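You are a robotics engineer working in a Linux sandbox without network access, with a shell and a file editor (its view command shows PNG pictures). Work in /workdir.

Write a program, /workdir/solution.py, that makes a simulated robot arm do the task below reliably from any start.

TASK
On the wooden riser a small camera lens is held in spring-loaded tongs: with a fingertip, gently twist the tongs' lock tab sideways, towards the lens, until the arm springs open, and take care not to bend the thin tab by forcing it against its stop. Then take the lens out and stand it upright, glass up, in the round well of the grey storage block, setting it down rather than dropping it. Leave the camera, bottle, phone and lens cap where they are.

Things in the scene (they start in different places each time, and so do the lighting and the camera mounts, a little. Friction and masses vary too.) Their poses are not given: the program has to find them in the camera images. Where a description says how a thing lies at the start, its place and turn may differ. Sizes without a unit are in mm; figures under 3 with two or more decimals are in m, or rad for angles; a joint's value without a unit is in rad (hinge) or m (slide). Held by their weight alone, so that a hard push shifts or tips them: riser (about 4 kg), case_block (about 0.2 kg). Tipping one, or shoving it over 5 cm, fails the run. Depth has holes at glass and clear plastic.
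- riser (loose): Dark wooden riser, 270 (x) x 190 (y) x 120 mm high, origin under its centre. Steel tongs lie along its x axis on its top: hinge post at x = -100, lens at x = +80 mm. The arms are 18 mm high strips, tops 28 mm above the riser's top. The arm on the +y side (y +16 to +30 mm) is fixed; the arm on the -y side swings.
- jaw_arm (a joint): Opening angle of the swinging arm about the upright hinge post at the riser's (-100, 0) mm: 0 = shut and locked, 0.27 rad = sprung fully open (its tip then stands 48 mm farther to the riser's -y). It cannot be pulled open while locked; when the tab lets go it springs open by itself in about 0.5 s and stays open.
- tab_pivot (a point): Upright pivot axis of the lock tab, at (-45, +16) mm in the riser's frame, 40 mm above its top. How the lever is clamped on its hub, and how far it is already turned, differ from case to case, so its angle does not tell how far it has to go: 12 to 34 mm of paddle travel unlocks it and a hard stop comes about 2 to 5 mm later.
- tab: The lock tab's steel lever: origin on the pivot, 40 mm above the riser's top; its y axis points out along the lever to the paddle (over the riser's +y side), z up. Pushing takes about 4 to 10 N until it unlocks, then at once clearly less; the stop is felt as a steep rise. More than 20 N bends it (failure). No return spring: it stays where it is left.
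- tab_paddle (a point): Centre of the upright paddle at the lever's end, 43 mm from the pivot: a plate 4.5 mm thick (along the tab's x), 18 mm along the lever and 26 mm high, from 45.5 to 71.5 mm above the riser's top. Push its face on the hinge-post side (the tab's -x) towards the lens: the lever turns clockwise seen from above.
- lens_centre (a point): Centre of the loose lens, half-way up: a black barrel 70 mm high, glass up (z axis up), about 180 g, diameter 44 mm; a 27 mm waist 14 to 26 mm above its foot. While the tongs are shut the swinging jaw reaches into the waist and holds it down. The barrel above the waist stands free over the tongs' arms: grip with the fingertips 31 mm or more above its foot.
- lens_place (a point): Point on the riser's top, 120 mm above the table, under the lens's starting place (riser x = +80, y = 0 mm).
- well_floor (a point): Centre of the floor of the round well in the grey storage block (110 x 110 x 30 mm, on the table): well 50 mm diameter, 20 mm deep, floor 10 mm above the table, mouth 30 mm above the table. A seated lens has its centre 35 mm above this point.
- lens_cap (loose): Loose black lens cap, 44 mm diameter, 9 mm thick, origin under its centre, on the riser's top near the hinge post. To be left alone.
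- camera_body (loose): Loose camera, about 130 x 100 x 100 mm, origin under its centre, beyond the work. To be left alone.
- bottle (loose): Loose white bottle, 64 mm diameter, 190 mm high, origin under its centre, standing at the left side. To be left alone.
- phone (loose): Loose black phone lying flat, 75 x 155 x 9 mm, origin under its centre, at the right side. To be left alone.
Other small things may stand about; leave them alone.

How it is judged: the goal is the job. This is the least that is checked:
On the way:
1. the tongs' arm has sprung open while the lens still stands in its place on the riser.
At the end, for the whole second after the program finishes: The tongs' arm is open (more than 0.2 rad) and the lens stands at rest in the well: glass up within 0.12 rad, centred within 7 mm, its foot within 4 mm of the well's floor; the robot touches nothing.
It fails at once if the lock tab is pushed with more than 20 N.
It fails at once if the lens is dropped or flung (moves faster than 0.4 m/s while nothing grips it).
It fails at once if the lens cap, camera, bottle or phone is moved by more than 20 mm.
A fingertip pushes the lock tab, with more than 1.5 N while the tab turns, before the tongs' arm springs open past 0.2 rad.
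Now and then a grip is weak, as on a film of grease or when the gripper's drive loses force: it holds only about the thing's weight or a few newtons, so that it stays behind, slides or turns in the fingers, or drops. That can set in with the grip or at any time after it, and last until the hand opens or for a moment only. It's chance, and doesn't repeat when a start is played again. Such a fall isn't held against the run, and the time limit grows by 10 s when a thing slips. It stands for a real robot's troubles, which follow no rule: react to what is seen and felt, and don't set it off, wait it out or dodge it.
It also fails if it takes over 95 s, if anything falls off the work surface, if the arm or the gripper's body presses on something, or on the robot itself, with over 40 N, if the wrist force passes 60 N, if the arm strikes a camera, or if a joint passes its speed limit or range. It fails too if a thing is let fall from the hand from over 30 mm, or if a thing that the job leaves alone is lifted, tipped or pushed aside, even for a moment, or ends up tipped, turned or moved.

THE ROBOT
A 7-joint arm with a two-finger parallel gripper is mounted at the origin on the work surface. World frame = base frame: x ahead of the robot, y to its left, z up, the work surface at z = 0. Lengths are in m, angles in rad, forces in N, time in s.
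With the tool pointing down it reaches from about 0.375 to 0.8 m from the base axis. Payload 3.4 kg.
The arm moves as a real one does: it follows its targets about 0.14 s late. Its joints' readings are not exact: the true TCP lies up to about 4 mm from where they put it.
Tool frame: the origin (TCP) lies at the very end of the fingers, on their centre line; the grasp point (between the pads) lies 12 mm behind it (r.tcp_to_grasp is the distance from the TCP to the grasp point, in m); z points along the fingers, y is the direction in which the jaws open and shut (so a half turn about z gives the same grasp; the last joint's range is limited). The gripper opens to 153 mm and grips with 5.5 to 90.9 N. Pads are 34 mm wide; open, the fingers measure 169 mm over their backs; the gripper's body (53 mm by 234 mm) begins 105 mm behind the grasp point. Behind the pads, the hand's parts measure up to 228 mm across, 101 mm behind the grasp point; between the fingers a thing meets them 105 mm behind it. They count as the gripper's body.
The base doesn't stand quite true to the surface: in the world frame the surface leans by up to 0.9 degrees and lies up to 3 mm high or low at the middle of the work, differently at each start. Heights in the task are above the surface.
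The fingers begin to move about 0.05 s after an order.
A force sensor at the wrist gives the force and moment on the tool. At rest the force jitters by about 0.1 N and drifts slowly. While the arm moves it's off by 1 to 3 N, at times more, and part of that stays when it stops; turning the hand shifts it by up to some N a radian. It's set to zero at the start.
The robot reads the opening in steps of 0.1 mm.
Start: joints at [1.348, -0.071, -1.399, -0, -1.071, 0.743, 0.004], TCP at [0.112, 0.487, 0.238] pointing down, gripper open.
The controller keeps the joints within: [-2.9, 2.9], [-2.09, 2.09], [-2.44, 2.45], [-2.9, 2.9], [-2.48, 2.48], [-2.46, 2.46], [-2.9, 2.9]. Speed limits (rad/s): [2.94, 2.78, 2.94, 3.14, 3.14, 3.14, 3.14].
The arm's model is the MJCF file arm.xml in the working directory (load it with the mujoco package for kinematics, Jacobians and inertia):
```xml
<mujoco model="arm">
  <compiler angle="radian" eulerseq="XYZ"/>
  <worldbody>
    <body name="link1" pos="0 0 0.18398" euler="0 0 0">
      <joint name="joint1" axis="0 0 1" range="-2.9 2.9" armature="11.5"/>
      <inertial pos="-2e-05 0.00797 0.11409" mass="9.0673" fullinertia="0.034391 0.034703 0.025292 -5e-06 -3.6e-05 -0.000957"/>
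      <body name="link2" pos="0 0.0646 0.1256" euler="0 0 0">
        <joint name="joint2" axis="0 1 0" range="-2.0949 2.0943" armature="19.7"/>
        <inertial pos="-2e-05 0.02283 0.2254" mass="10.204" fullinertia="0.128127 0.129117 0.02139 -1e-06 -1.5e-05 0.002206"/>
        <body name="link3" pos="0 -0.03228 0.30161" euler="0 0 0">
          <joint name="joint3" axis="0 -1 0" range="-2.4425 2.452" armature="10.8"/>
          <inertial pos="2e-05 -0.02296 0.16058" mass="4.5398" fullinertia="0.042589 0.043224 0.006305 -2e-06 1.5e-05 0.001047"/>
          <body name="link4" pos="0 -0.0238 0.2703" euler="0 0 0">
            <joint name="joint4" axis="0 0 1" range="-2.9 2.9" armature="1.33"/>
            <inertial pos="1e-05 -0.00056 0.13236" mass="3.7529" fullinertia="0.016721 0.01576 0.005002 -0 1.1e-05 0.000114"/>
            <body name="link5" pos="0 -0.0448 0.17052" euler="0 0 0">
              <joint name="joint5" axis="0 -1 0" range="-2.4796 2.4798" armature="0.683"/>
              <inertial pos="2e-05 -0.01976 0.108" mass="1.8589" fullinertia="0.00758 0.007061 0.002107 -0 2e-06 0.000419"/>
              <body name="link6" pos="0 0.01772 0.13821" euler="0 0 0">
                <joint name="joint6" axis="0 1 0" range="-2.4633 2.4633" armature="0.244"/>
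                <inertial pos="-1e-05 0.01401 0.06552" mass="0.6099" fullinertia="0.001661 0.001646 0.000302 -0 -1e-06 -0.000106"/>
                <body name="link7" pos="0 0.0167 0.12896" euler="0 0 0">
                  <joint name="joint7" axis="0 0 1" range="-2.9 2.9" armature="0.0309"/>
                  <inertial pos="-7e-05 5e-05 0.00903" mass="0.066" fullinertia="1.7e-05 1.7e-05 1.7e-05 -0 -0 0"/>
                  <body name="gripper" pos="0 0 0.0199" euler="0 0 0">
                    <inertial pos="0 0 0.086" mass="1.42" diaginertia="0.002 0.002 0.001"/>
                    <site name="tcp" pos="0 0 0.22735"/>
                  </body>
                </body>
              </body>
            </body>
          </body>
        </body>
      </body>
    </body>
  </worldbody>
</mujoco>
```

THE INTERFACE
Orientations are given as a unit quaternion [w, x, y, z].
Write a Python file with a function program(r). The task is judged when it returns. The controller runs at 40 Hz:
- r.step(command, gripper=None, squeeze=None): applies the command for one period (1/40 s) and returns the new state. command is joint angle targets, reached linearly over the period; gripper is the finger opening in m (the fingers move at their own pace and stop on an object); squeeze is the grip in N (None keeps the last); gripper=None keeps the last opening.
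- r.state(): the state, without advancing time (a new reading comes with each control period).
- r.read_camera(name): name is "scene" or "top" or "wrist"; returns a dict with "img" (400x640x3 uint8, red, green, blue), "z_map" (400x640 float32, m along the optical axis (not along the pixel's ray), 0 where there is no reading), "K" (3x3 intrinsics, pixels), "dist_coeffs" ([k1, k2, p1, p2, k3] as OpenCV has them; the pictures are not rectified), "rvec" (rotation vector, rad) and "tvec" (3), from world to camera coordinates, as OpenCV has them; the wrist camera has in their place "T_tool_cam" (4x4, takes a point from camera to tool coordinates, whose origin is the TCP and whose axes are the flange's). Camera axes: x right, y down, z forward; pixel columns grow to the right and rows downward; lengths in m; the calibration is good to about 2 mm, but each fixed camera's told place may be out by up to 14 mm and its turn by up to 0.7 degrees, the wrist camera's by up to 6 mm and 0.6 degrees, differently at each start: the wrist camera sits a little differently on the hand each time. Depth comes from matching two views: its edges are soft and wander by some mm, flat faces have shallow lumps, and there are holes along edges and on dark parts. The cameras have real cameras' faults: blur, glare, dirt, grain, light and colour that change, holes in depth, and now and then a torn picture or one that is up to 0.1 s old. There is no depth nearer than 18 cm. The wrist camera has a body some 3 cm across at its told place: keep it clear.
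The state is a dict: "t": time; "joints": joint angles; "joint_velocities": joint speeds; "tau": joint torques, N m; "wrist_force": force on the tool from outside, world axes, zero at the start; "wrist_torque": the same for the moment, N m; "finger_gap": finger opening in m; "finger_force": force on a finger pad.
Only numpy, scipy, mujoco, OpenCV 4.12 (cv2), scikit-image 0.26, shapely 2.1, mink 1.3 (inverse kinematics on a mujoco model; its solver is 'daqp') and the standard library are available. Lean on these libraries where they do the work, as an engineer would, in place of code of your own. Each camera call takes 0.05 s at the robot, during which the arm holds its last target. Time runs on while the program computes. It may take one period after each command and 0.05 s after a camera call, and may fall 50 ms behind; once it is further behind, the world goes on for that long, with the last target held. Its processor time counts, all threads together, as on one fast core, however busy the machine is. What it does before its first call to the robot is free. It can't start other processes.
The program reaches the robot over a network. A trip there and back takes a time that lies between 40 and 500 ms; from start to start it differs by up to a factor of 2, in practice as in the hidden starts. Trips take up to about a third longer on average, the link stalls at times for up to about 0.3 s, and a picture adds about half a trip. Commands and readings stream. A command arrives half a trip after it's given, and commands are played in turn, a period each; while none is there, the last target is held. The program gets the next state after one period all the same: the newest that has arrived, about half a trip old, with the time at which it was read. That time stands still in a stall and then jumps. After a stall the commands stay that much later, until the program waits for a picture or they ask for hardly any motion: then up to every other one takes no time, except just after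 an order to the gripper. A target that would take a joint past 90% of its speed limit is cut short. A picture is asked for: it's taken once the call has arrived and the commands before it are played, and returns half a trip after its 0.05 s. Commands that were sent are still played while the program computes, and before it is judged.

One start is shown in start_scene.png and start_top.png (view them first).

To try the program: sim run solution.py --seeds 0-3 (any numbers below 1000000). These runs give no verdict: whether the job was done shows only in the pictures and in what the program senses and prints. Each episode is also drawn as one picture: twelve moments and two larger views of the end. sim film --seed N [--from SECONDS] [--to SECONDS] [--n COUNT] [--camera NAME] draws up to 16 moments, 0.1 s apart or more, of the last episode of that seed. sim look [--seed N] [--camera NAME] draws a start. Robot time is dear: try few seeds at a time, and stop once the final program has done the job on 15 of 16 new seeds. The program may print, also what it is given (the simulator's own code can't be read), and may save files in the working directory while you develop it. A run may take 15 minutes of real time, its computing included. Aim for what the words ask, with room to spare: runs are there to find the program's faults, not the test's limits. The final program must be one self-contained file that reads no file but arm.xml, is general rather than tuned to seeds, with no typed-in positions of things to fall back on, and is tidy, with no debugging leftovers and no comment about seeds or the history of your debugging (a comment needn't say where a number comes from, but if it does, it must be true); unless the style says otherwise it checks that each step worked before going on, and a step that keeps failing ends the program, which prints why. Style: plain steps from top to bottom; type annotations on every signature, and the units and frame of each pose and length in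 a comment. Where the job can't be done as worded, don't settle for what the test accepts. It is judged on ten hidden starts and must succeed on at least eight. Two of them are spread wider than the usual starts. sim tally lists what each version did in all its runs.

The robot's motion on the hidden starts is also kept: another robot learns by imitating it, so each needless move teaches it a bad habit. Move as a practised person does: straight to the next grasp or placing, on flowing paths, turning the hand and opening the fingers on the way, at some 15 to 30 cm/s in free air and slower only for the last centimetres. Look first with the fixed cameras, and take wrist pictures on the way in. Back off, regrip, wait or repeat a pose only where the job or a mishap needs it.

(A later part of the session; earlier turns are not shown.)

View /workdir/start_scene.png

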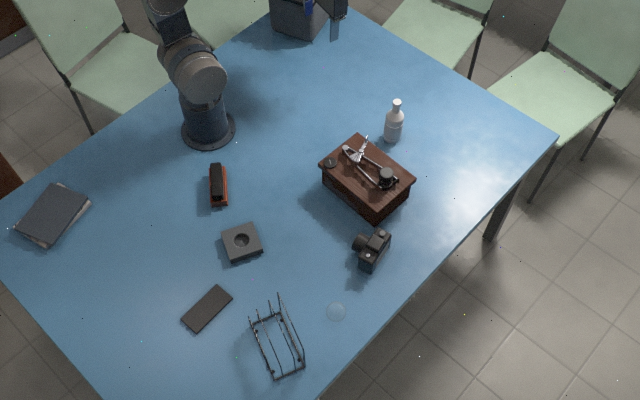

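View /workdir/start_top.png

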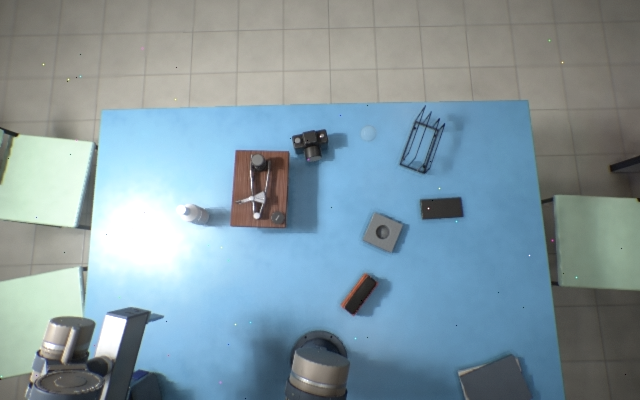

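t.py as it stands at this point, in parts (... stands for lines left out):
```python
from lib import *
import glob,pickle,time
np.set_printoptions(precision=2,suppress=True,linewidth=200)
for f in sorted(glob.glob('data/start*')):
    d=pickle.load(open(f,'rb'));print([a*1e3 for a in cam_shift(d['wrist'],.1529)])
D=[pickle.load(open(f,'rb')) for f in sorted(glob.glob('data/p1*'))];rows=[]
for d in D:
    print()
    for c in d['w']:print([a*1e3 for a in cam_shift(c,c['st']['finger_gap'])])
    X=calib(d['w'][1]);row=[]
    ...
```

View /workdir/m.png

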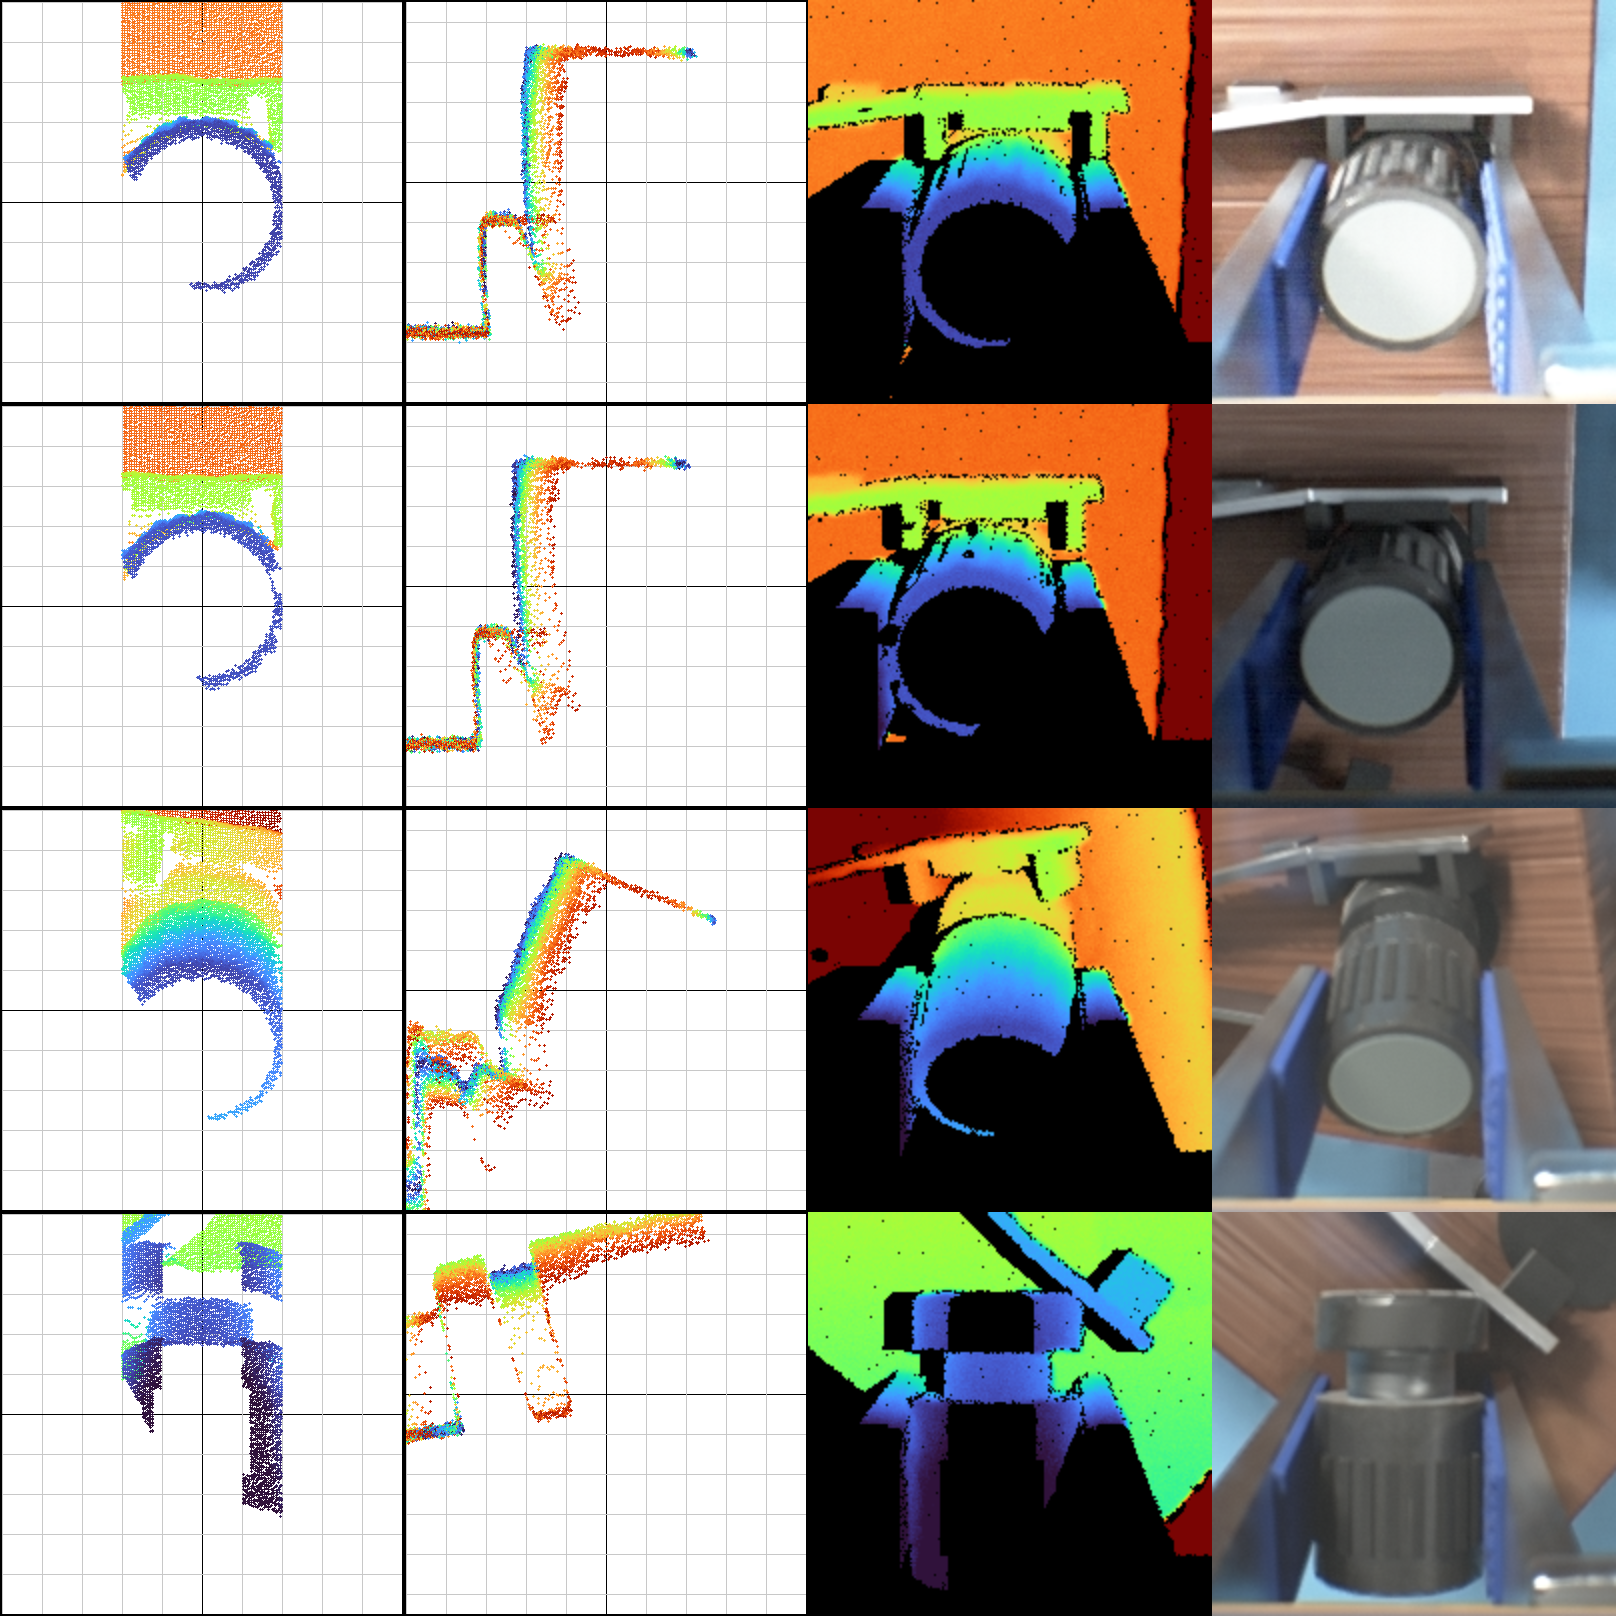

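```bash
cd /workdir; cat > solution.py <<'E'
"""Unlock the tongs with a fingertip, take the lens out and stand it in the block's well.

Units are m, rad, N and s. Frames:
  world  the robot's base: x ahead, y left, z up
  tool   origin at the fingers' end (TCP), z along the fingers, y across the jaws
  riser  origin at the centre of the riser's top, x towards the lens, z up
A hand pose is [x, y, z, yaw, pitch]: the TCP in the world, the heading of the tool's -y axis,
and the turn about the tool's y axis away from pointing straight down.
A flat pose is [x, y, yaw] in the world. A plane [a, b, c] is z = a x + b y + c in the world.
"""
from dataclasses import dataclass
from typing import Any, Callable, Iterable

import cv2
import mink
import mujoco
import numpy as np
from scipy import ndimage
from scipy.optimize import least_squares
from scipy.spatial.transform import Rotation

Array = np.ndarray

DT = 1 / 40  # s, control period
TRIES = 3  # attempts at a step before the program gives up
UP = np.array([0.0, 0.0, 1.0])  # world

# The things (m).
RISER_HALF = (0.135, 0.095)  # along the riser's x and y
RISER_HEIGHT = 0.120  # above the table
HINGE = np.array([-0.100, 0.0])  # riser frame
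PIVOT = np.array([-0.045, 0.016])  # riser frame
LENS_PLACE = np.array([0.080, 0.0])  # riser frame
PADDLE_REACH = 0.052  # from the pivot to the paddle's outer edge
PADDLE_THICKNESS = 0.0045
LENS_RADIUS, LENS_LENGTH = 0.022, 0.070
WAIST_RADIUS, WAIST_FROM, WAIST_TO = 0.0135, 0.014, 0.026  # from and to: above the lens's foot
BLOCK_HALF, BLOCK_HEIGHT = 0.055, 0.030
WELL_RADIUS, WELL_DEPTH = 0.025, 0.020

# The hand's work.
FAST, NEAR = 0.27, 0.12  # m/s, in free air and when closing in
PUSH_GAP, LOOK_GAP, GRASP_GAP, SHUT_GAP = 0.040, 0.110, 0.062, 0.030  # m, finger openings
SQUEEZE, FIRM_SQUEEZE = 20.0, 60.0  # N, the usual grip and the answer to a slackening one
PUSH_HEIGHT = 0.054  # m, fingertips above the riser's top: over the lever, on the paddle
PUSH_SPEED = 0.010  # m/s, of the paddle's outer edge
PUSH_LIMIT = 11.0  # N, well short of what bends the tab
GRASP_HEIGHT = 0.046  # m, the point of the lens's axis that is gripped, from its foot
GRASP_DEPTH = 0.006  # m, how far the fingertips reach past that point

CELL = 0.005  # m, side of a height map's cell
MAP_CORNER = np.array([0.15, -0.70])  # m, world xy of a height map's first cell
MAP_SHAPE = (170, 280)  # cells along the world's x and y


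class Failure(Exception):
    """A step that keeps failing; the message says why."""


# ---------------------------------------------------------------- geometry

def turn(angle: float) -> Array:
    """2x2 anticlockwise rotation by angle (rad)."""
    return np.array([[np.cos(angle), -np.sin(angle)], [np.sin(angle), np.cos(angle)]])


def heading(angle: float) -> Array:
    """Unit xy vector at angle (rad) from the x axis."""
    return np.array([np.cos(angle), np.sin(angle)])


def hand_frame(pose: Array) -> Array:
    """4x4 transform from tool to world (m) for a hand pose."""
    frame = np.eye(4)
    frame[:3, :3] = Rotation.from_euler("ZXY", [pose[3] - np.pi / 2, np.pi, pose[4]]).as_matrix()
    frame[:3, 3] = pose[:3]
    return frame


def transform(frame: Array, points: Array) -> Array:
    """Apply a 4x4 transform to points (m)."""
    return points @ frame[:3, :3].T + frame[:3, 3]


def raised(pose: Array, height: float) -> Array:
    """The hand pose moved up by height (m, world)."""
    return pose + [0, 0, height, 0, 0]


def level(plane: Array, points: Array) -> Array:
    """The plane's z (m, world) at the points' xy (m, world)."""
    return points[..., :2] @ plane[:2] + plane[2]


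def fit_plane(points: Array, bands: Iterable[float]) -> Array:
    """The near-level plane through most of the points (m, world), fitted in narrowing bands (m)."""
    points = points[::len(points) // 4000 + 1]
    plane = np.array([0, 0, np.median(points[:, 2])])
    for band in bands:
        near = points[abs(points[:, 2] - level(plane, points)) < band]
        plane = np.linalg.lstsq(np.c_[near[:, :2], np.ones(len(near))], near[:, 2], rcond=None)[0]
    return plane


def riser_outline(xy: Array) -> Array:
    """Signed distance (m, negative inside) of xy (m, riser frame) from the riser's top face."""
    return (abs(xy) - RISER_HALF).max(axis=-1)


def block_outline(xy: Array) -> Array:
    """Signed distance (m, negative inside) of xy (m, from the well's centre) from the block's top."""
    return np.maximum(abs(xy).max(axis=-1) - BLOCK_HALF, WELL_RADIUS - np.linalg.norm(xy, axis=-1))


@dataclass
class Face:
    """The top face of the riser or of the block."""
    pose: Array  # flat pose of its centre, world
    plane: Array  # world

    def point(self, xy: Array, height: float = 0.0) -> Array:
        """World point (m) at xy (m, the face's frame) and height (m) above the face."""
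        world = self.pose[:2] + turn(self.pose[2]) @ xy
        return np.r_[world, level(self.plane, world) + height]

    def local(self, points: Array) -> Array:
        """World points (m) in the face's frame, z being the height above it."""
        xy = (points[:, :2] - self.pose[:2]) @ turn(self.pose[2])
        return np.c_[xy, points[:, 2] - level(self.plane, points)]


@dataclass
class Lens:
    """Pose of the lens, in the world or in the tool frame as its user says."""
    foot: Array  # m, centre of the foot
    axis: Array  # unit vector from the foot to the glass

    def moved(self, frame: Array) -> "Lens":
        """The same lens after a 4x4 transform (m)."""
        return Lens(transform(frame, self.foot), frame[:3, :3] @ self.axis)

    def distance(self, points: Array) -> Array:
        """Signed distance (m, negative inside) of points (m, the lens's own frame of reference)."""
        along = (points - self.foot) @ self.axis
        across = np.linalg.norm(points - self.foot - along[:, None] * self.axis, axis=1)
        parts = []
        for radius, start, end in ((LENS_RADIUS, 0, WAIST_FROM), (WAIST_RADIUS, 0, LENS_LENGTH),
                                   (LENS_RADIUS, WAIST_TO, LENS_LENGTH)):
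            side, cap = across - radius, np.maximum(start - along, along - end)
            parts.append(np.hypot(side.clip(0), cap.clip(0)) + np.minimum(np.maximum(side, cap), 0))
        return np.min(parts, axis=0)


def box_points(low: tuple[float, ...], high: tuple[float, ...], spacing: float) -> Array:
    """Points at most spacing (m) apart that fill the box between two corners (m)."""
    axes = [np.linspace(a, b, int(np.ceil((b - a) / spacing)) + 1) for a, b in zip(low, high)]
    return np.stack(np.meshgrid(*axes), axis=-1).reshape(-1, 3)


def hand_points(gap: float, held: Lens | None = None) -> Array:
    """Points (m, tool) of the hand at an opening (m), with any held lens (tool).

    The body, camera and wrist are drawn larger than they are, to keep them well clear.
    """
    finger = box_points((-0.017, gap / 2, -0.110), (0.017, gap / 2 + 0.008, 0), 0.009)
    parts = [finger, finger * [1, -1, 1],
             box_points((-0.045, -0.135, -0.113), (0.045, 0.135, -0.098), 0.015),
             box_points((-0.115, -0.050, -0.220), (-0.045, 0.020, -0.175), 0.020),
             box_points((-0.075, -0.075, -0.400), (0.075, 0.075, -0.220), 0.040)]
    if held is not None:
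        around = held.foot + box_points((-0.07,) * 3, (0.07,) * 3, 0.010)
        parts.append(around[held.distance(around) < 0.006])
    return np.vstack(parts)


@dataclass
class HeightMap:
    """How high things stand on the table."""
    heights: Array  # m above the table, MAP_SHAPE cells
    corner: Array  # m, world xy of the first cell
    table: Array  # plane, world

    def cells(self, points: Array) -> tuple[Array, Array]:
        """Row and column of the cell nearest to each point (m, world)."""
        index = np.rint((points[:, :2] - self.corner) / CELL).astype(int)
        return index[:, 0].clip(0, MAP_SHAPE[0] - 1), index[:, 1].clip(0, MAP_SHAPE[1] - 1)

    def adding(self, points: Array) -> "HeightMap":
        """A map that also holds the points (m, world)."""
        heights = self.heights.copy()
        inside = (abs((points[:, :2] - self.corner) / CELL * 2 - MAP_SHAPE) < MAP_SHAPE).all(axis=1)
        points = points[inside]
        np.maximum.at(heights, self.cells(points), points[:, 2] - level(self.table, points))
        return HeightMap(heights, self.corner, self.table)

    def centres(self) -> Array:
        """World xy (m) of every cell."""
        return self.corner + CELL * np.stack(np.indices(MAP_SHAPE), axis=-1)

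    def above(self, points: Array, spread: int = 1) -> Array:
        """Height (m) of points (m, world) over the highest thing in spread x spread cells."""
        heights = ndimage.maximum_filter(self.heights, spread) if spread > 1 else self.heights
        return points[:, 2] - level(self.table, points) - heights[self.cells(points)]

    def headroom(self, pose: Array, points: Array, spread: int = 1) -> float:
        """How far (m) tool points (m) at a hand pose could sink before touching something."""
        return float(self.above(transform(hand_frame(pose), points), spread).min())


# ---------------------------------------------------------------- the arm

@dataclass
class View:
    """A wrist picture's depth."""
    points: Array  # m, world: what is seen beyond the fingertips
    close: Array  # m, tool: what is seen around the fingertips, the fingers included
    eye: Array  # m, world: the camera's place
    hand: Array  # 4x4 transform from tool to world (m) when it was taken


def depth_points(picture: dict[str, Any]) -> Array:
    """One point (m, camera frame) per pixel, zero where there is no reading."""
    depth = picture["z_map"]
    coarse = np.stack(np.meshgrid(np.arange(1.5, depth.shape[1], 4), np.arange(1.5, depth.shape[0], 4)), -1)
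    rays = cv2.undistortPoints(coarse.reshape(-1, 1, 2), picture["K"], picture["dist_coeffs"])
    rays = cv2.resize(rays.reshape(coarse.shape), depth.shape[::-1])
    return np.dstack([rays * depth[..., None], depth])


def fingertip_error(points: Array, gap: float) -> Array | None:
    """How far (m, tool) the pads, open by gap (m), are seen from where they are.

    points (m, tool) come from the wrist camera's told mount. None if a pad isn't seen.
    """
    pad_end = -0.0035  # m, tool z at which a pad's depth readings typically run out
    points = points[(points[:, 2] < 0.010) & (abs(points[:, 0]) < 0.030)]
    errors = []
    for side in (1, -1):
        finger = points[abs(side * points[:, 1] - gap / 2 - 0.002) < 0.012]
        shaft = finger[finger[:, 2] < -0.012]
        if len(shaft) < 200:
            return None
        near_edge = np.percentile(shaft[:, 0], 5)
        pad_y = np.median(shaft[shaft[:, 0] > near_edge + 0.004, 1])
        pad = finger[(abs(finger[:, 1] - pad_y) < 0.0015) & (finger[:, 0] > near_edge + 0.005)
                     & (finger[:, 0] < near_edge + 0.027) & (finger[:, 2] > -0.025)]
        if len(pad) < 40:
            return None
        errors.append([near_edge + 0.0155, pad_y - side * gap / 2, np.percentile(pad[:, 2], 95) - pad_end])
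    return np.mean(errors, axis=0) if np.ptp(errors, axis=0).max() < 0.004 else None


class Arm:
    """Streams hand poses to the robot and takes wrist pictures."""

    def __init__(self, robot: Any) -> None:
        self.robot = robot
        self.state = robot.state()
        model = mujoco.MjModel.from_xml_path("arm.xml")
        self.target = mink.Configuration(model, self.state["joints"])
        self.scratch = mink.Configuration(model)
        self.reach = mink.FrameTask("tcp", "site", position_cost=1.0, orientation_cost=0.5)
        self.posture = mink.PostureTask(model, cost=[0, 0, 0, 0.002, 0.002, 0, 0])
        self.posture.set_target(self.state["joints"])
        self.limits = [mink.ConfigurationLimit(model, min_distance_from_limits=0.08)]
        hand = self.measured()
        self.pose = np.r_[hand[:3, 3], np.arctan2(-hand[1, 1], -hand[0, 1]), 0.0]  # last hand pose sent
        self.gap = self.state["finger_gap"]  # m, opening asked for
        self.squeeze = SQUEEZE  # N
        self.camera_error = np.zeros(3)  # m, tool: error of the wrist camera's told place

    def measured(self) -> Array:
        """4x4 transform from tool to world (m), by the joints' readings."""
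        self.scratch.update(self.state["joints"])
        return self.scratch.get_transform_frame_to_world("tcp", "site").as_matrix()

    def solve(self, configuration: mink.Configuration, pose: Array) -> None:
        """Move a configuration to a nearby hand pose."""
        self.reach.set_target(mink.SE3.from_matrix(hand_frame(pose)))
        for _ in range(2):
            speed = mink.solve_ik(configuration, [self.reach, self.posture], DT, "daqp",
                                  damping=1e-4, limits=self.limits)
            configuration.integrate_inplace(speed, DT)

    def can_reach(self, pose: Array) -> bool:
        """Whether the joints can follow the straight way to a hand pose without a jump."""
        self.scratch.update(self.target.q)
        for between in np.linspace(self.pose, pose, 25):
            before = self.scratch.q
            self.solve(self.scratch, between)
            if abs(self.scratch.q - before).max() > 0.35:
                return False
        return bool(np.linalg.norm(self.reach.compute_error(self.scratch)) < 0.001)

    def step(self, pose: Array) -> None:
        """Send a hand pose for one period."""
        self.solve(self.target, pose)
        self.pose = pose
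        self.state = self.robot.step(self.target.q, self.gap, self.squeeze)

    def hold(self, seconds: float, until: Callable[[], bool] = lambda: False) -> None:
        """Keep the pose for some seconds, or until a condition holds."""
        for _ in range(round(seconds / DT)):
            self.step(self.pose)
            if until():
                return

    def glide(self, legs: list[tuple[Array, float]], watch: Callable[[], bool] = lambda: False,
              rounding: float = 0.25) -> bool:
        """Flow through (hand pose, speed in m/s) legs, blending each corner over 2 x rounding (s).

        watch is called every period; once it returns True the hand brakes and the result is False.
        """
        poses, times = [self.pose], [0.0]
        for pose, speed in legs:
            change = pose - poses[-1]
            seconds = max(np.linalg.norm(change[:3]) / speed, abs(change[3]) / 1.3, abs(change[4]) / 0.6)
            poses.append(pose)
            times.append(times[-1] + seconds + 1e-6)
        clock = np.arange(-rounding, times[-1] + rounding + DT, DT)
        path = np.stack([np.interp(clock, times, column) for column in np.transpose(poses)], axis=1)
        box = np.ones(round(rounding / DT))
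        path = ndimage.convolve1d(path, np.convolve(box, box) / len(box) ** 2, axis=0, mode="nearest")
        for index in range(1, len(path)):
            self.step(path[index])
            if watch():
                for ahead in index + np.cumsum(np.linspace(0.9, 0, 10)):
                    self.step(np.array([np.interp(ahead, range(len(path)), column) for column in path.T]))
                return False
        return True

    def look(self, calibrate: bool = False) -> View:
        """Take a wrist picture; with calibrate, first correct the camera's place by the pads."""
        self.hold(0.15)
        picture = self.robot.read_camera("wrist")
        self.state = self.robot.state()
        seen = picture["z_map"] > 0
        tool = transform(picture["T_tool_cam"], depth_points(picture))
        if calibrate:
            error = fingertip_error(tool[seen], self.state["finger_gap"])
            self.camera_error = self.camera_error if error is None else error
        tool -= self.camera_error
        own = ndimage.maximum_filter(seen & (tool[..., 2] < 0.004), 9)
        hand = self.measured()
        eye = transform(hand, picture["T_tool_cam"][:3, 3] - self.camera_error)
        return View(transform(hand, tool[seen & ~own]), tool[seen & (tool[..., 2] < 0.075)], eye, hand)


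def route(start: Array, goal: Array, scene: HeightMap, points: Array) -> list[tuple[Array, float]]:
    """Legs of the straight way between hand poses, arched so that tool points (m) clear the scene."""
    margin = 0.030  # m, above things
    wide = HeightMap(ndimage.maximum_filter(scene.heights, 5), scene.corner, scene.table)
    poses = np.linspace(start, goal, 21)
    for pose in poses:
        pose[2] += max(0.0, margin - wide.headroom(pose, points))
    legs, index = [(poses[0], FAST * 0.7)], 0
    while index < len(poses) - 1:
        slopes = (poses[index + 1:, 2] - poses[index, 2]) / np.arange(1, len(poses) - index)
        index += 1 + int(np.argmax(slopes))
        legs.append((poses[index], FAST))
    return legs + [(goal, FAST * 0.7)]


def nearest_free(arm: Arm, scene: HeightMap, options: list[list[Array]], points: Array) -> list[Array] | None:
    """Of options, each some hand poses, the least turned whose poses are all free and in reach."""
    for poses in sorted(options, key=lambda option: abs(option[0][3] - arm.pose[3])):
        if all(scene.headroom(pose, points) > 0 for pose in poses) and all(map(arm.can_reach, poses)):
            return poses
    return None


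# ---------------------------------------------------------------- seeing

def fixed_cloud(robot: Any, camera: str) -> Array:
    """Points (m, world) that a fixed camera sees over the mapped part of the table."""
    picture = robot.read_camera(camera)
    points = depth_points(picture)[picture["z_map"] > 0]
    points = (points - np.ravel(picture["tvec"])) @ cv2.Rodrigues(picture["rvec"])[0]
    on_map = (points[:, :2] > MAP_CORNER) & (points[:, :2] < MAP_CORNER + CELL * np.array(MAP_SHAPE))
    return points[on_map.all(axis=1) & (points[:, 2] > -0.08)]


def match_outline(mask: Array, outline: Callable[[Array], Array], half: float,
                  yaws: Array) -> tuple[float, Array]:
    """Score (1 is perfect) and flat pose (world) of an outline's best fit to a mask of map cells.

    half (m) bounds the outline's radius; yaws (rad) are the turns to try.
    """
    size = round((half + 0.02) / CELL)
    grid = CELL * np.stack(np.mgrid[-size:size + 1, -size:size + 1], axis=-1)
    best = (-np.inf, np.zeros(3))
    for yaw in yaws:
        distance = outline(grid @ turn(yaw))
        kernel = np.where(distance < 0, 1.0, -1.0 * (distance < 0.025)) / (distance < 0).sum()
        scores = cv2.filter2D(mask.astype(np.float32), -1, kernel.astype(np.float32),
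                              borderType=cv2.BORDER_CONSTANT)
        cell = np.unravel_index(scores.argmax(), MAP_SHAPE)
        if scores[cell] > best[0]:
            best = (float(scores[cell]), np.r_[MAP_CORNER + CELL * np.array(cell), yaw])
    return best


def survey(arm: Arm) -> tuple[HeightMap, Face, Face]:
    """Map the table with a fixed camera, and find the riser's and the block's tops roughly."""
    for camera in ("top", "top", "scene", "scene"):
        points = fixed_cloud(arm.robot, camera)
        table = fit_plane(points, (0.03, 0.015, 0.008, 0.008))
        is_hand = (np.linalg.norm(points[:, :2] - arm.pose[:2], axis=1) < 0.2) & (points[:, 2] > 0.15)
        scene = HeightMap(np.zeros(MAP_SHAPE), MAP_CORNER, table).adding(points[~is_hand])
        heights = scene.heights = ndimage.grey_closing(scene.heights, 2)
        riser_score, riser_pose = match_outline(abs(heights - RISER_HEIGHT - 0.015) < 0.03, riser_outline,
                                                0.17, np.radians(np.arange(-90, 90, 5)))
        block_score, block_pose = match_outline(abs(heights - BLOCK_HEIGHT) < 0.011, block_outline,
                                                0.08, np.radians(np.arange(0, 90, 10)))
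        if riser_score > 0.6 and block_score > 0.5:
            riser = Face(riser_pose, table + [0, 0, RISER_HEIGHT])
            # The lens stands out at the +x end; the riser's top is bare at the same spot of the other.
            ends = [scene.above(riser.point(side * LENS_PLACE)[None], 9)[0] for side in (1, -1)]
            if ends[0] > ends[1] + 0.025:
                riser.pose[2] -= np.copysign(np.pi, riser.pose[2])
            return scene, riser, Face(block_pose, table + [0, 0, BLOCK_HEIGHT])
    raise Failure("the fixed cameras don't show both the riser and the storage block")


def fit_face(view: View, guess: Face, outline: Callable[[Array], Array]) -> Face | None:
    """Refine a top face of known outline in a wrist view. None if it doesn't fit."""
    local = guess.local(view.points)
    distance = outline(local[:, :2])
    on_top = view.points[(distance < 0) & (abs(local[:, 2]) < 0.015)]
    if len(on_top) < 1000:
        return None
    plane = fit_plane(on_top, (0.008, 0.004, 0.002, 0.002))

    # Where each ray crosses the face's plane, it either ends on the face or passes beside it.
    points = view.points[distance < 0.15]
    height = points[:, 2] - level(plane, points)
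    eye_height = view.eye[2] - level(plane, view.eye)
    crossing = view.eye[:2] + (points[:, :2] - view.eye[:2]) * (eye_height / (eye_height - height))[:, None]
    keep = height < 0.003
    crossing, side = crossing[keep], np.where(height[keep] > -0.004, 1, -1)

    def overstep(pose: Array, chosen: Array) -> Array:
        """How far (m) the chosen crossings lie on the wrong side of the outline at a flat pose."""
        return side[chosen] * outline((crossing[chosen] - pose[:2]) @ turn(pose[2]))

    pose = guess.pose
    for band, scale in ((0.030, 0.004), (0.006, 0.001)):
        chosen = np.flatnonzero(abs(overstep(pose, np.arange(len(side)))) < band)
        if len(chosen) < 300:
            return None
        chosen = chosen[::len(chosen) // 3000 + 1]
        pose = least_squares(lambda p: (overstep(p, chosen) + 0.0015).clip(0), pose, loss="soft_l1",
                             f_scale=scale, x_scale=[1, 1, 10], max_nfev=25).x
    return Face(pose, plane) if np.mean(overstep(pose, chosen) > 0.002) < 0.06 else None


def lever_angle(view: View, riser: Face) -> float | None:
    """Direction (rad, riser frame) from the pivot to the paddle. None if the paddle isn't seen."""
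    local = riser.local(view.points)
    offset = local[(local[:, 2] > 0.056) & (local[:, 2] < 0.078), :2] - PIVOT
    paddle = offset[(abs(np.linalg.norm(offset, axis=1) - 0.044) < 0.016) & (offset[:, 1] > 0)]
    return float(np.median(np.arctan2(paddle[:, 1], paddle[:, 0]))) if len(paddle) > 25 else None


def jaw_opening(view: View, riser: Face) -> float | None:
    """Opening (rad) of the tongs' swinging arm. None if it isn't seen."""
    shut_offset = 0.027  # m, of the shut arm's outer half from the riser's x axis
    local = riser.local(view.points)
    offset = local[(abs(local[:, 2] - 0.026) < 0.005) & (local[:, 1] < -0.024), :2] - HINGE
    radius = np.linalg.norm(offset, axis=1)
    opening = -np.arctan2(offset[:, 1], offset[:, 0]) - np.arcsin((shut_offset / radius).clip(0, 1))
    opening = opening[(radius > 0.10) & (radius < 0.20) & (opening < 0.4)]
    return float(np.median(opening)) if len(opening) > 25 else None


def fit_lens(points: Array, guess: Lens) -> tuple[Lens, float]:
    """Fit the lens to points (m, the guess's frame); also gives the share of points on its surface."""
    points = points[::len(points) // 500 + 1]
    across = np.linalg.svd(guess.axis[None])[2][1:]
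    pivot = guess.foot + GRASP_HEIGHT * guess.axis

    def lens_at(change: Array) -> Lens:
        """The guess shifted by change[:3] (m) and tilted by change[3:] (rad)."""
        axis = guess.axis + change[3:] @ across
        axis /= np.linalg.norm(axis)
        return Lens(pivot + change[:3] - GRASP_HEIGHT * axis, axis)

    change = np.zeros(5)
    for scale in (0.003, 0.0007):
        change = least_squares(lambda c: lens_at(c).distance(points), change, loss="cauchy",
                               f_scale=scale, x_scale=[1, 1, 1, 30, 30], max_nfev=15).x
    lens = lens_at(change)
    return lens, float(np.mean(abs(lens.distance(points)) < 0.0015))


def standing_lens(view: View, foot: Array) -> Lens | None:
    """The lens (world) if it stands upright with its foot near foot (m, world)."""
    offset = view.points - foot
    points = view.points[(np.linalg.norm(offset[:, :2], axis=1) < 0.034) & (abs(offset[:, 2] - 0.058) < 0.022)]
    if len(points) < 150:
        return None
    lens, share = fit_lens(points, Lens(foot, UP))
    return lens if share > 0.6 and lens.axis[2] > np.cos(0.12) else None


def held_lens(view: View, guess: Lens) -> Lens | None:
    """The lens (tool) between the fingers, wherever it has slid or turned from guess (tool)."""
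    points = view.close[(abs(view.close[:, 1]) < 0.018) & (abs(view.close[:, 0]) < 0.06)]
    best = (None, 0.0)
    for slide, tilt in [(0, 0)] + [(s, t) for s in (0.008, 0.022) for t in (0, -0.5, 0.5)]:
        frame = np.eye(4)
        frame[:3, :3], frame[2, 3] = Rotation.from_euler("y", tilt).as_matrix(), slide
        start = guess.moved(frame)
        near = points[start.distance(points) < 0.012]
        if len(near) < 150:
            continue
        lens, share = fit_lens(near, start)
        support = np.sum(abs(lens.distance(points)) < 0.0015)
        if share > 0.6 and abs(lens.axis[1]) < 0.12 and support > best[1]:
            best = (lens, support)
            if share > 0.75 and np.linalg.norm(lens.foot - guess.foot) < 0.005:
                break
    return best[0]


def new_things(points: Array, scene: HeightMap, spread: int, least: int) -> list[Array]:
    """Groups of at least so many points (m, world) that stand out of the map, largest first."""
    height = scene.above(points, spread)
    points = points[(height > 0.014) & (height < 0.085)]
    occupied = np.zeros(MAP_SHAPE, bool)
    occupied[scene.cells(points)] = True
    labels = ndimage.label(ndimage.binary_dilation(occupied))[0][scene.cells(points)]
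    groups = [points[labels == label] for label in np.unique(labels)]
    return sorted((group for group in groups if len(group) >= least), key=len, reverse=True)


def loose_lens(view: View, scene: HeightMap) -> Lens | None:
    """The lens (world) in any pose, among the things in a wrist view that aren't on the map."""
    best = (None, 0.0)
    for group in new_things(view.points, scene, 3, 120)[:3]:
        middle = np.r_[np.median(group[:, :2], axis=0), np.percentile(group[:, 2], 95)]
        around = view.points[np.linalg.norm(view.points - middle, axis=1) < 0.065]
        around = around[scene.above(around) > 0.006]
        length = np.r_[np.linalg.svd(group[:, :2] - middle[:2], full_matrices=False)[2][0], 0]
        starts = [Lens(middle - LENS_LENGTH * UP, UP), Lens(middle, -UP)]
        for axis in (length, -length):
            starts += [Lens(middle - LENS_RADIUS * UP - s * axis, axis) for s in (0.033, 0.043)]
            starts.append(Lens(middle - 0.06 * UP - 0.025 * axis, (axis + UP) / np.sqrt(2)))
        for start in starts:
            lens, share = fit_lens(group, start)
            distance = lens.distance(around)
            on_glass = np.linalg.norm(around - lens.foot - LENS_LENGTH * lens.axis, axis=1) < 0.013
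            support = np.sum(abs(distance) < 0.0015) - 2 * np.sum((distance < -0.003) | on_glass)
            if share > 0.55 and support > best[1]:
                best = (lens, support)
    return best[0]


# ---------------------------------------------------------------- the steps

def find_tab(arm: Arm, scene: HeightMap, riser: Face) -> tuple[Face, float]:
    """Go over the tab; gives the riser's exact pose and the lever's angle (rad, riser frame)."""
    over = np.r_[riser.point(np.array([-0.04, 0.035]), 0.15), riser.pose[2], 0]
    if not arm.can_reach(over):
        raise Failure("the tab is out of reach")
    arm.glide(route(arm.pose, over, scene, hand_points(arm.gap)), rounding=0.3)
    for _ in range(TRIES):
        view = arm.look(calibrate=True)
        fitted = fit_face(view, riser, riser_outline)
        angle = None if fitted is None else lever_angle(view, fitted)
        if angle is not None and arm.camera_error.any():
            return fitted, angle
    raise Failure("the wrist camera doesn't show the riser, its tab and the fingertips clearly")


def push_tab(arm: Arm, riser: Face, angle: float) -> None:
    """Turn the lever, now at angle (rad, riser frame), with one pad until it is felt to let go."""
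    standoff = 0.006  # m, from the pad to the paddle before the push
    longest = 0.048  # m, travel of the paddle's outer edge that unlocks any tab
    lead = 0.0045  # m, the most that the target may run ahead of the hand, however late the link is

    def pad_pose(travel: float, outward: float = 0.0) -> Array:
        """Hand pose with the pad on the paddle's outer edge after travel (m) along its arc.

        The pad leads the lever's turn a little so that only this edge, with the best leverage, touches.
        """
        lever = angle - travel / PADDLE_REACH
        yaw = lever - np.pi / 2 - 0.15
        xy = (PIVOT + (PADDLE_REACH - 0.002 + outward) * heading(lever)
              - PADDLE_THICKNESS / 2 * heading(lever - np.pi / 2) + PUSH_GAP / 2 * heading(yaw))
        return np.r_[riser.point(xy, PUSH_HEIGHT), riser.pose[2] + yaw, 0]

    travel, outward = -standoff, 0.0
    arm.gap, arm.squeeze = PUSH_GAP, SQUEEZE
    arm.glide([(raised(pad_pose(travel), 0.045), FAST * 0.7), (pad_pose(travel), NEAR)], rounding=0.2)

    forces: list[float] = []  # N, on the pad since it met the paddle
    rest = arm.state["wrist_force"]  # N, world: the sensor's reading with nothing touched
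    while travel < longest:
        force = 2 * arm.state["finger_force"]  # the reading is the mean of the two pads
        if forces or force > 1.5:
            forces.append(force)
        else:
            rest = 0.8 * rest + 0.2 * arm.state["wrist_force"]
        felt = arm.state["wrist_force"] - rest
        let_go = len(forces) > 20 and force < 0.45 * np.median(forces[-20:])
        if let_go or force > PUSH_LIMIT or np.linalg.norm(felt) > PUSH_LIMIT + 3:
            break
        lever = riser.pose[2] + angle - travel / PADDLE_REACH
        if forces:  # yield along the lever, so that the pad doesn't drag the riser
            outward = np.clip(outward + 0.0006 * DT * (felt[:2] @ heading(lever)), -0.004, 0.004)
        ahead = (arm.pose[:2] - arm.measured()[:2, 3]) @ heading(lever - np.pi / 2)
        travel += PUSH_SPEED * DT * np.clip((lead - ahead) / 0.001, 0, 1)
        arm.step(pad_pose(travel, outward))
    for back in (0.001, 0.002, 0.003):
        arm.step(pad_pose(travel - back, outward))


def unlock(arm: Arm, riser: Face, angle: float) -> tuple[Face, View]:
    """Push the tab until the tongs are seen open; ends over the lens, with the view from there."""
    for _ in range(TRIES):
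        push_tab(arm, riser, angle)
        clear = riser.point(PIVOT, 0.078)[2]  # m, world z above the paddle and the lens

        def open_once_clear() -> bool:
            if arm.pose[2] > clear:
                arm.gap = LOOK_GAP
            return False

        over = np.r_[riser.point(LENS_PLACE - [0.008, 0], 0.115), riser.pose[2], 0]
        arm.glide([(raised(arm.pose, 0.045), FAST * 0.7), (over, FAST)], open_once_clear, rounding=0.2)
        for _ in range(TRIES):
            view = arm.look()
            fitted = fit_face(view, riser, riser_outline)
            opening = None if fitted is None else jaw_opening(view, fitted)
            if opening is not None:
                break
        else:
            raise Failure("the tongs' arm can't be seen")
        riser = fitted
        if opening > 0.2:
            return riser, view
        print(f"the tongs are open by only {opening:.2f} rad: pushing again")
        angle = lever_angle(view, riser)
        if angle is None:
            raise Failure("the tongs are still shut and the tab can't be seen")
    raise Failure("the tongs stay shut")


def grasp(arm: Arm, scene: HeightMap, lens: Lens) -> Lens | None:
    """Grip the lens (world); gives its pose in the tool frame, or None if the fingers meet nothing.

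    A fallen lens is gripped with the hand leaning half-way, so that it can be turned upright.
    """
    tilt = np.arccos(lens.axis[2].clip(-1, 1))
    if tilt > 2.0:
        raise Failure("the lens has landed glass down, and the hand can't turn it over")
    if tilt < 0.12:
        choices = [[(arm.pose[3] + change, 0.0) for change in np.radians(np.arange(-180, 180, 15))]]
    else:
        yaw = np.arctan2(lens.axis[1], lens.axis[0]) + np.pi / 2
        choices = [[(yaw + np.pi * (2 * laps + (side < 0)), side * share * tilt) for laps in (-2, -1, 0, 1)]
                   for side in (1, -1) for share in (0.5, 0.4, 0.6)]
    for angles in choices:
        options = []
        for yaw, pitch in angles:
            fingers = hand_frame(np.r_[0, 0, 0, yaw, pitch])[:3, 2]
            options.append([np.r_[lens.foot + GRASP_HEIGHT * lens.axis + GRASP_DEPTH * fingers, yaw, pitch]])
        found = nearest_free(arm, scene, options, hand_points(GRASP_GAP))
        if found is not None:
            break
    else:
        raise Failure("there is no room for the hand where the lens lies")

    pose = found[0]
    arm.gap, arm.squeeze = GRASP_GAP, SQUEEZE
    over = raised(pose, 0.055)
    near = abs(over - arm.pose).max() < 0.04
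    legs = [(over, NEAR)] if near else route(arm.pose, over, scene, hand_points(GRASP_GAP))
    arm.glide(legs + [(pose, NEAR)], rounding=0.2)
    arm.gap = SHUT_GAP
    arm.hold(1.5, until=lambda: arm.state["finger_force"] > SQUEEZE / 2 or is_empty(arm))
    if abs(arm.state["finger_gap"] - 2 * LENS_RADIUS) > 0.005:
        return None
    return lens.moved(np.linalg.inv(hand_frame(pose)))


def is_empty(arm: Arm) -> bool:
    """Whether the fingers have shut past the lens's width."""
    return arm.state["finger_gap"] < SHUT_GAP + 0.006


def grip_lost(arm: Arm) -> bool:
    """Watch the grip for one period: squeeze harder if it slackens, and tell if the lens is gone."""
    if arm.state["finger_force"] < SQUEEZE / 2:
        arm.squeeze = FIRM_SQUEEZE
    return is_empty(arm)


def seat_pose(held: Lens, floor: Array, yaw: float) -> Array:
    """Hand pose at yaw (rad) that stands the held lens (tool) upright on floor (m, world)."""
    pitch = np.arctan2(held.axis[0], -held.axis[2])
    pose = np.r_[0, 0, 0, yaw, pitch if abs(pitch) > 0.03 else 0.0]
    pose[:3] = floor - transform(hand_frame(pose), held.foot)
    return pose


def carry(arm: Arm, scene: HeightMap, block: Face, held: Lens) -> bool:
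    """Bring the held lens (tool) to where the wrist camera sees the well past it. False if lost."""
    floor = block.point(np.zeros(2), -WELL_DEPTH)
    options = []
    for yaw in arm.pose[3] + np.radians(np.arange(-270, 271, 15)):
        seat = seat_pose(held, floor, yaw)
        aside = max(0.0, 0.025 - 0.12 * seat[4]) * heading(yaw - np.pi / 2)  # m, world
        options.append([seat + np.r_[aside, WELL_DEPTH + 0.05, 0, 0], raised(seat, 0.004)])
    found = nearest_free(arm, scene, options, hand_points(GRASP_GAP))
    if found is None:
        raise Failure("there is no room for the hand at the well")
    return arm.glide(route(arm.pose, found[0], scene, hand_points(2 * LENS_RADIUS, held)), lambda: grip_lost(arm))


def lower(arm: Arm, seat: Array) -> bool:
    """Lower the lens to the hand pose seat until it is felt to stand. False if it stops short."""
    if not arm.glide([(raised(seat, WELL_DEPTH + 0.022), NEAR), (raised(seat, WELL_DEPTH + 0.005), NEAR / 2)],
                     lambda: grip_lost(arm), rounding=0.15):
        return False
    rest = arm.state["wrist_force"][2]  # N, world z: the sensor's reading with the lens hanging
    while not grip_lost(arm):
        height = arm.measured()[2, 3] - seat[2]  # m, of the lens's foot above the well's floor
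        felt = arm.state["wrist_force"][2] - rest
        if height > WELL_DEPTH + 0.003:
            rest += 0.3 * felt
        elif felt > (5.0 if height > 0.003 else 2.0) or height < -0.002:
            for pose in np.linspace(arm.pose, raised(seat, height), 4)[1:]:
                arm.step(pose)
            return bool(height < 0.004)
        remaining = arm.pose[2] - max(seat[2] - 0.004, seat[2] + height - 0.010)
        speed = 0.030 if arm.pose[2] - seat[2] > 0.002 else 0.010  # m/s
        arm.step(raised(arm.pose, -np.clip(remaining, 0, speed * DT)))
        if remaining <= 0 and abs(arm.state["joint_velocities"]).max() < 0.002 and height < 0.003:
            return True
    return False


def place(arm: Arm, scene: HeightMap, block: Face, held: Lens) -> bool:
    """Stand the held lens (tool) in the well and let go; updates block. False if the lens is lost."""
    for _ in range(TRIES + 1):
        if not carry(arm, scene, block, held):
            return False
        for _ in range(TRIES):
            view = arm.look()
            if grip_lost(arm):
                return False
            fitted, seen = fit_face(view, block, block_outline), held_lens(view, held)
            if fitted is not None and seen is not None:
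                break
        if fitted is None:
            raise Failure("the wrist camera doesn't show the well clearly")
        block.pose, block.plane = fitted.pose, fitted.plane
        held = held if seen is None else seen
        seat = seat_pose(held, block.point(np.zeros(2), -WELL_DEPTH), arm.pose[3])
        if abs(seat[4] - arm.pose[4]) > 0.2:
            print("the lens has turned in the fingers: righting it")
            continue
        if lower(arm, seat):
            arm.gap = GRASP_GAP
            arm.hold(1.0, until=lambda: arm.state["finger_gap"] > 2 * LENS_RADIUS + 0.002)
            return True
        if is_empty(arm):
            return False
        print("the lens stopped short of the well's floor: lifting it to look again")
    raise Failure("the lens won't go into the well")


def withdraw(arm: Arm, block: Face) -> Lens | None:
    """Lift the open hand off the lens; gives the lens (world) if it is seen standing in the well."""
    floor = block.point(np.zeros(2), -WELL_DEPTH)

    def open_once_clear() -> bool:
        if arm.pose[2] > floor[2] + LENS_LENGTH + 0.015:
            arm.gap = LOOK_GAP
        return False

    arm.glide([(raised(arm.pose, 0.085), FAST * 0.7)], open_once_clear, rounding=0.2)
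    for _ in range(2):
        lens = standing_lens(arm.look(), floor)
        if lens is not None:
            return lens
    return None


def search(arm: Arm, scene: HeightMap, spot: Array) -> tuple[Lens, View]:
    """Find a lens (world) that was lost near spot (m, world xy) and wait until it lies still."""
    arm.gap = 0.150
    cameras = ["scene", "top", "scene"]
    previous = None
    for _ in range(10):
        ground = np.r_[spot, level(scene.table, spot)]
        ground[2] -= scene.above(ground[None], 9)[0]
        options = [[np.r_[spot + 0.02 * heading(yaw - np.pi / 2), ground[2] + 0.14, yaw, 0]]
                   for yaw in arm.pose[3] + np.radians(np.arange(-180, 180, 30))]
        found = nearest_free(arm, scene, options, hand_points(arm.gap))
        if found is not None and abs(found[0] - arm.pose).max() > 0.03:
            arm.glide(route(arm.pose, found[0], scene, hand_points(arm.gap)))
        view = arm.look()
        lens = loose_lens(view, scene)
        if lens is not None:
            if previous is not None and np.linalg.norm(lens.foot - previous.foot) < 0.004:
                return lens, view
            previous, spot = lens, (lens.foot + LENS_LENGTH / 2 * lens.axis)[:2]
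            continue
        groups = []
        while cameras and not groups:
            points = fixed_cloud(arm.robot, cameras.pop(0))
            points[:, 2] += level(scene.table - fit_plane(points, (0.03, 0.015, 0.008)), points)
            groups = new_things(points[points[:, 2] < arm.pose[2] - 0.02], scene, 11, 40)
        if not groups:
            break
        spot = np.median(groups[0][:, :2], axis=0)
    raise Failure("the lens slipped from the fingers and can't be found at rest")


def do_job(arm: Arm) -> None:
    """The whole job, step by step."""
    # 1. Find the riser and the block with the fixed cameras.
    scene, rough, block = survey(arm)

    # 2. Measure the riser and its tab from close by; that also shows the fixed camera's error.
    riser, angle = find_tab(arm, scene, rough)
    shift = riser.pose[:2] - rough.pose[:2]  # m, world
    scene.corner, scene.table = scene.corner + shift, riser.plane - [0, 0, RISER_HEIGHT]
    block = Face(block.pose + np.r_[shift, 0], scene.table + [0, 0, BLOCK_HEIGHT])

    # 3. Push the tab until the tongs spring open.
    riser, view = unlock(arm, riser, angle)

    # 4. Measure the lens, and map the opened tongs without it.
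    foot = riser.point(LENS_PLACE)
    lens = standing_lens(view, foot) or standing_lens(arm.look(), foot)
    scene = scene.adding(view.points[riser_outline(riser.local(view.points)[:, :2]) < 0])
    around_lens = np.linalg.norm(scene.centres() - foot[:2], axis=-1) < 0.05
    scene.heights[around_lens] = scene.heights[around_lens].clip(None, RISER_HEIGHT + 0.028)

    # 5. Take the lens to the well; if it slips on the way, find it and take it again.
    obstacles = scene
    for _ in range(TRIES + 1):
        if lens is None:
            lens, view = search(arm, scene, arm.measured()[:2, 3])
            obstacles = scene.adding(view.points[lens.distance(view.points) > 0.015])
        if is_seated(lens, block):
            return
        held = grasp(arm, obstacles, lens)
        if held is not None and place(arm, scene, block, held):
            lens = withdraw(arm, block)
        else:
            print("the lens is not in the fingers: looking for it")
            lens = None
    if lens is None or not is_seated(lens, block):
        raise Failure("the lens keeps slipping or won't stand in the well")


def is_seated(lens: Lens, block: Face) -> bool:
    """Whether the lens (world) stands glass up on the floor of the block's well."""
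    x, y, z = block.local(lens.foot[None])[0]
    return bool(np.hypot(x, y) < 0.012 and abs(z + WELL_DEPTH) < 0.006 and lens.axis[2] > np.cos(0.12))


def program(r: Any) -> None:
    """Entry point: r is the robot."""
    arm = Arm(r)
    try:
        do_job(arm)
        print("done: the tongs are open and the lens stands in the well")
    except Failure as failure:
        print(f"stopped: {failure}")
E
cat > mkdev.py <<'E'
"""dev.py = solution.py + logging wrapper (+ optional extra file)"""
import sys
s=open('solution.py').read()
s+='''
import pickle as _p, time as _t, traceback as _tb
_EV=[];_LOG=[];_PICS=[];_ARM=[]
class _R:
    def __init__(s,r): s.r=r; s.tcp_to_grasp=r.tcp_to_grasp; s.hook=None
    def state(s): return s.r.state()
    def step(s,q,g=None,sq=None):
        if s.hook: g=s.hook(g)
        st=s.r.step(q,g,sq); _LOG.append((np.array(q),g,sq,st,_ARM[0].pose.copy())); return st
    def read_camera(s,n):
        c=s.r.read_camera(n); _PICS.append((n,c,s.r.state(),len(_LOG))); return c
def _wrap(name,show):
    f=globals()[name]
    def g(*a,**k):
        t0=_ARM[0].state['t'];i0=len(_LOG);c0=_t.process_time();o=f(*a,**k);_EV.append((name,i0,len(_LOG),len(_PICS),repr(o)[:300] if not show else _pl(o)))
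        if show:
            with np.printoptions(precision=4,suppress=True,linewidth=250): print(f"{t0:.1f}-{_ARM[0].state['t']:.1f} {name} {_pl(o)}")
        return o
    globals()[name]=g
def _pl(o):
    if isinstance(o,Face): return np.r_[o.pose,o.plane[:2],level(o.plane,o.pose)]
    if isinstance(o,Lens): return np.r_[o.foot,o.axis]
    if isinstance(o,(View,HeightMap)): return '.'
    if isinstance(o,tuple): return [_pl(x) for x in o]
    return o
for _n in 'survey fit_face lever_angle jaw_opening standing_lens held_lens loose_lens fingertip_error push_tab grasp carry lower'.split(): _wrap(_n,True)
def _setup(R,arm): pass
def program(r):
    R=_R(r);arm=Arm(R);_ARM.append(arm);_setup(R,arm)
    try: do_job(arm);print('DONE')
    except Failure as f: print('STOPPED',f)
    except Exception: print(_tb.format_exc())
    tag=f'{_t.time()%1e6:.2f}';print('tag',tag,'min grip',min([l[3]['finger_force'] for l in _LOG if l[2]>30] or [-1]))
    _p.dump(dict(log=_LOG,pics=_PICS,ev=_EV,err=arm.camera_error),open(f'data/run_{tag}.pkl','wb'))
'''
if len(sys.argv)>1: s+=open(sys.argv[1]).read()
open('dev.py','w').write(s)
E
cat > t.py <<'E'
import solution as S, numpy as np, glob,pickle,time,lib,cv2
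np.set_printoptions(precision=4,suppress=True,linewidth=200)
print(abs(S.hand_frame(np.r_[0,0,0,.3,0])[:3,:3]-lib.down(.3)).max())
class R:
    def __init__(s,st,pics): s.st=st;s.p=pics
    def state(s): return s.st
    def step(s,*a): return s.st
    def read_camera(s,n): return s.p[n]
for f in sorted(glob.glob('data/start*')):
    d=pickle.load(open(f,'rb'));a=S.Arm(R(d['s'],d));t=time.process_time();sc,ri,bl=S.survey(a);t=time.process_time()-t;a.look(True);print(ri.pose,bl.pose,a.camera_error,t)
ims=[]
for f in sorted(glob.glob('data/p2*'))+sorted(glob.glob('data/p1*')):
    d=pickle.load(open(f,'rb'));r=R(d['log'][0][1],d);a=S.Arm(r);sc,ri,bl=S.survey(a);print(f)
    def V(i,cal=False): r.st=d['w'][i]['st'];d['wrist']=d['w'][i];return a.look(cal)
    p2='p2' in f
    t=time.process_time();v=V(0 if p2 else 1,True);r1=S.fit_face(v,ri,S.riser_outline);print(r1.pose,S.lever_angle(v,r1),time.process_time()-t)
    v=V(2 if p2 else 4);r2=S.fit_face(v,r1,S.riser_outline);l=S.standing_lens(v,r2.point(S.LENS_PLACE));print(r2.pose,S.jaw_opening(v,r2),r2.local(l.foot[None]),l.axis,r2.plane)
    if p2:
        for i in(3,4): print(S.held_lens(V(i),S.Lens(np.array([0,0,.038]),-S.UP)))
    bl=S.Face(bl.pose+np.r_[r1.pose[:2]-ri.pose[:2],0],r1.plane-[0,0,.09])
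    v=V(-1);b=S.fit_face(v,bl,S.block_outline);print(bl.pose,b)
    if b:
        c=d['w'][-1];X=c['T_tool_cam'].copy();X[:3,3]-=a.camera_error;T=np.linalg.inv(v.hand@X)
        pts=[b.point(.025*S.heading(t)) for t in np.arange(0,6.28,.3)]+[b.point(S.turn(k*np.pi/2)@[.055,u]) for k in range(4) for u in np.linspace(-.055,.055,7)]
        uv=cv2.projectPoints(S.transform(T,np.array(pts)),np.zeros(3),np.zeros(3),c['K'],c['dist_coeffs'])[0][:,0];u0=(uv.mean(0)-90).astype(int)
        im=cv2.resize(c['img'][u0[1]:u0[1]+180,u0[0]:u0[0]+180,::-1],None,fx=4,fy=4,interpolation=cv2.INTER_CUBIC)
        for p in uv:cv2.circle(im,tuple(((p-u0+.5)*4).astype(int).tolist()),2,(0,0,255),-1)
        ims.append(im)
cv2.imwrite('m.png',np.vstack([np.hstack(ims[:2]),np.hstack(ims[2:4])]))
a=S.Arm(R(d['log'][0][1],d))
for p in([.5,0,.2,0,0],[.7,-.3,.05,-.5,0],[.5,.2,.05,0,.78],[.5,.2,.05,-1.57,.78],[.5,.2,.05,-1.57,-.78],[.38,.2,.05,0,0],[.75,0,.16,0,0]):
    t=time.process_time();print(p,a.can_reach(np.array(p)),a.scratch.q,np.linalg.norm(a.reach.compute_error(a.scratch)),time.process_time()-t)
E
python t.py
```

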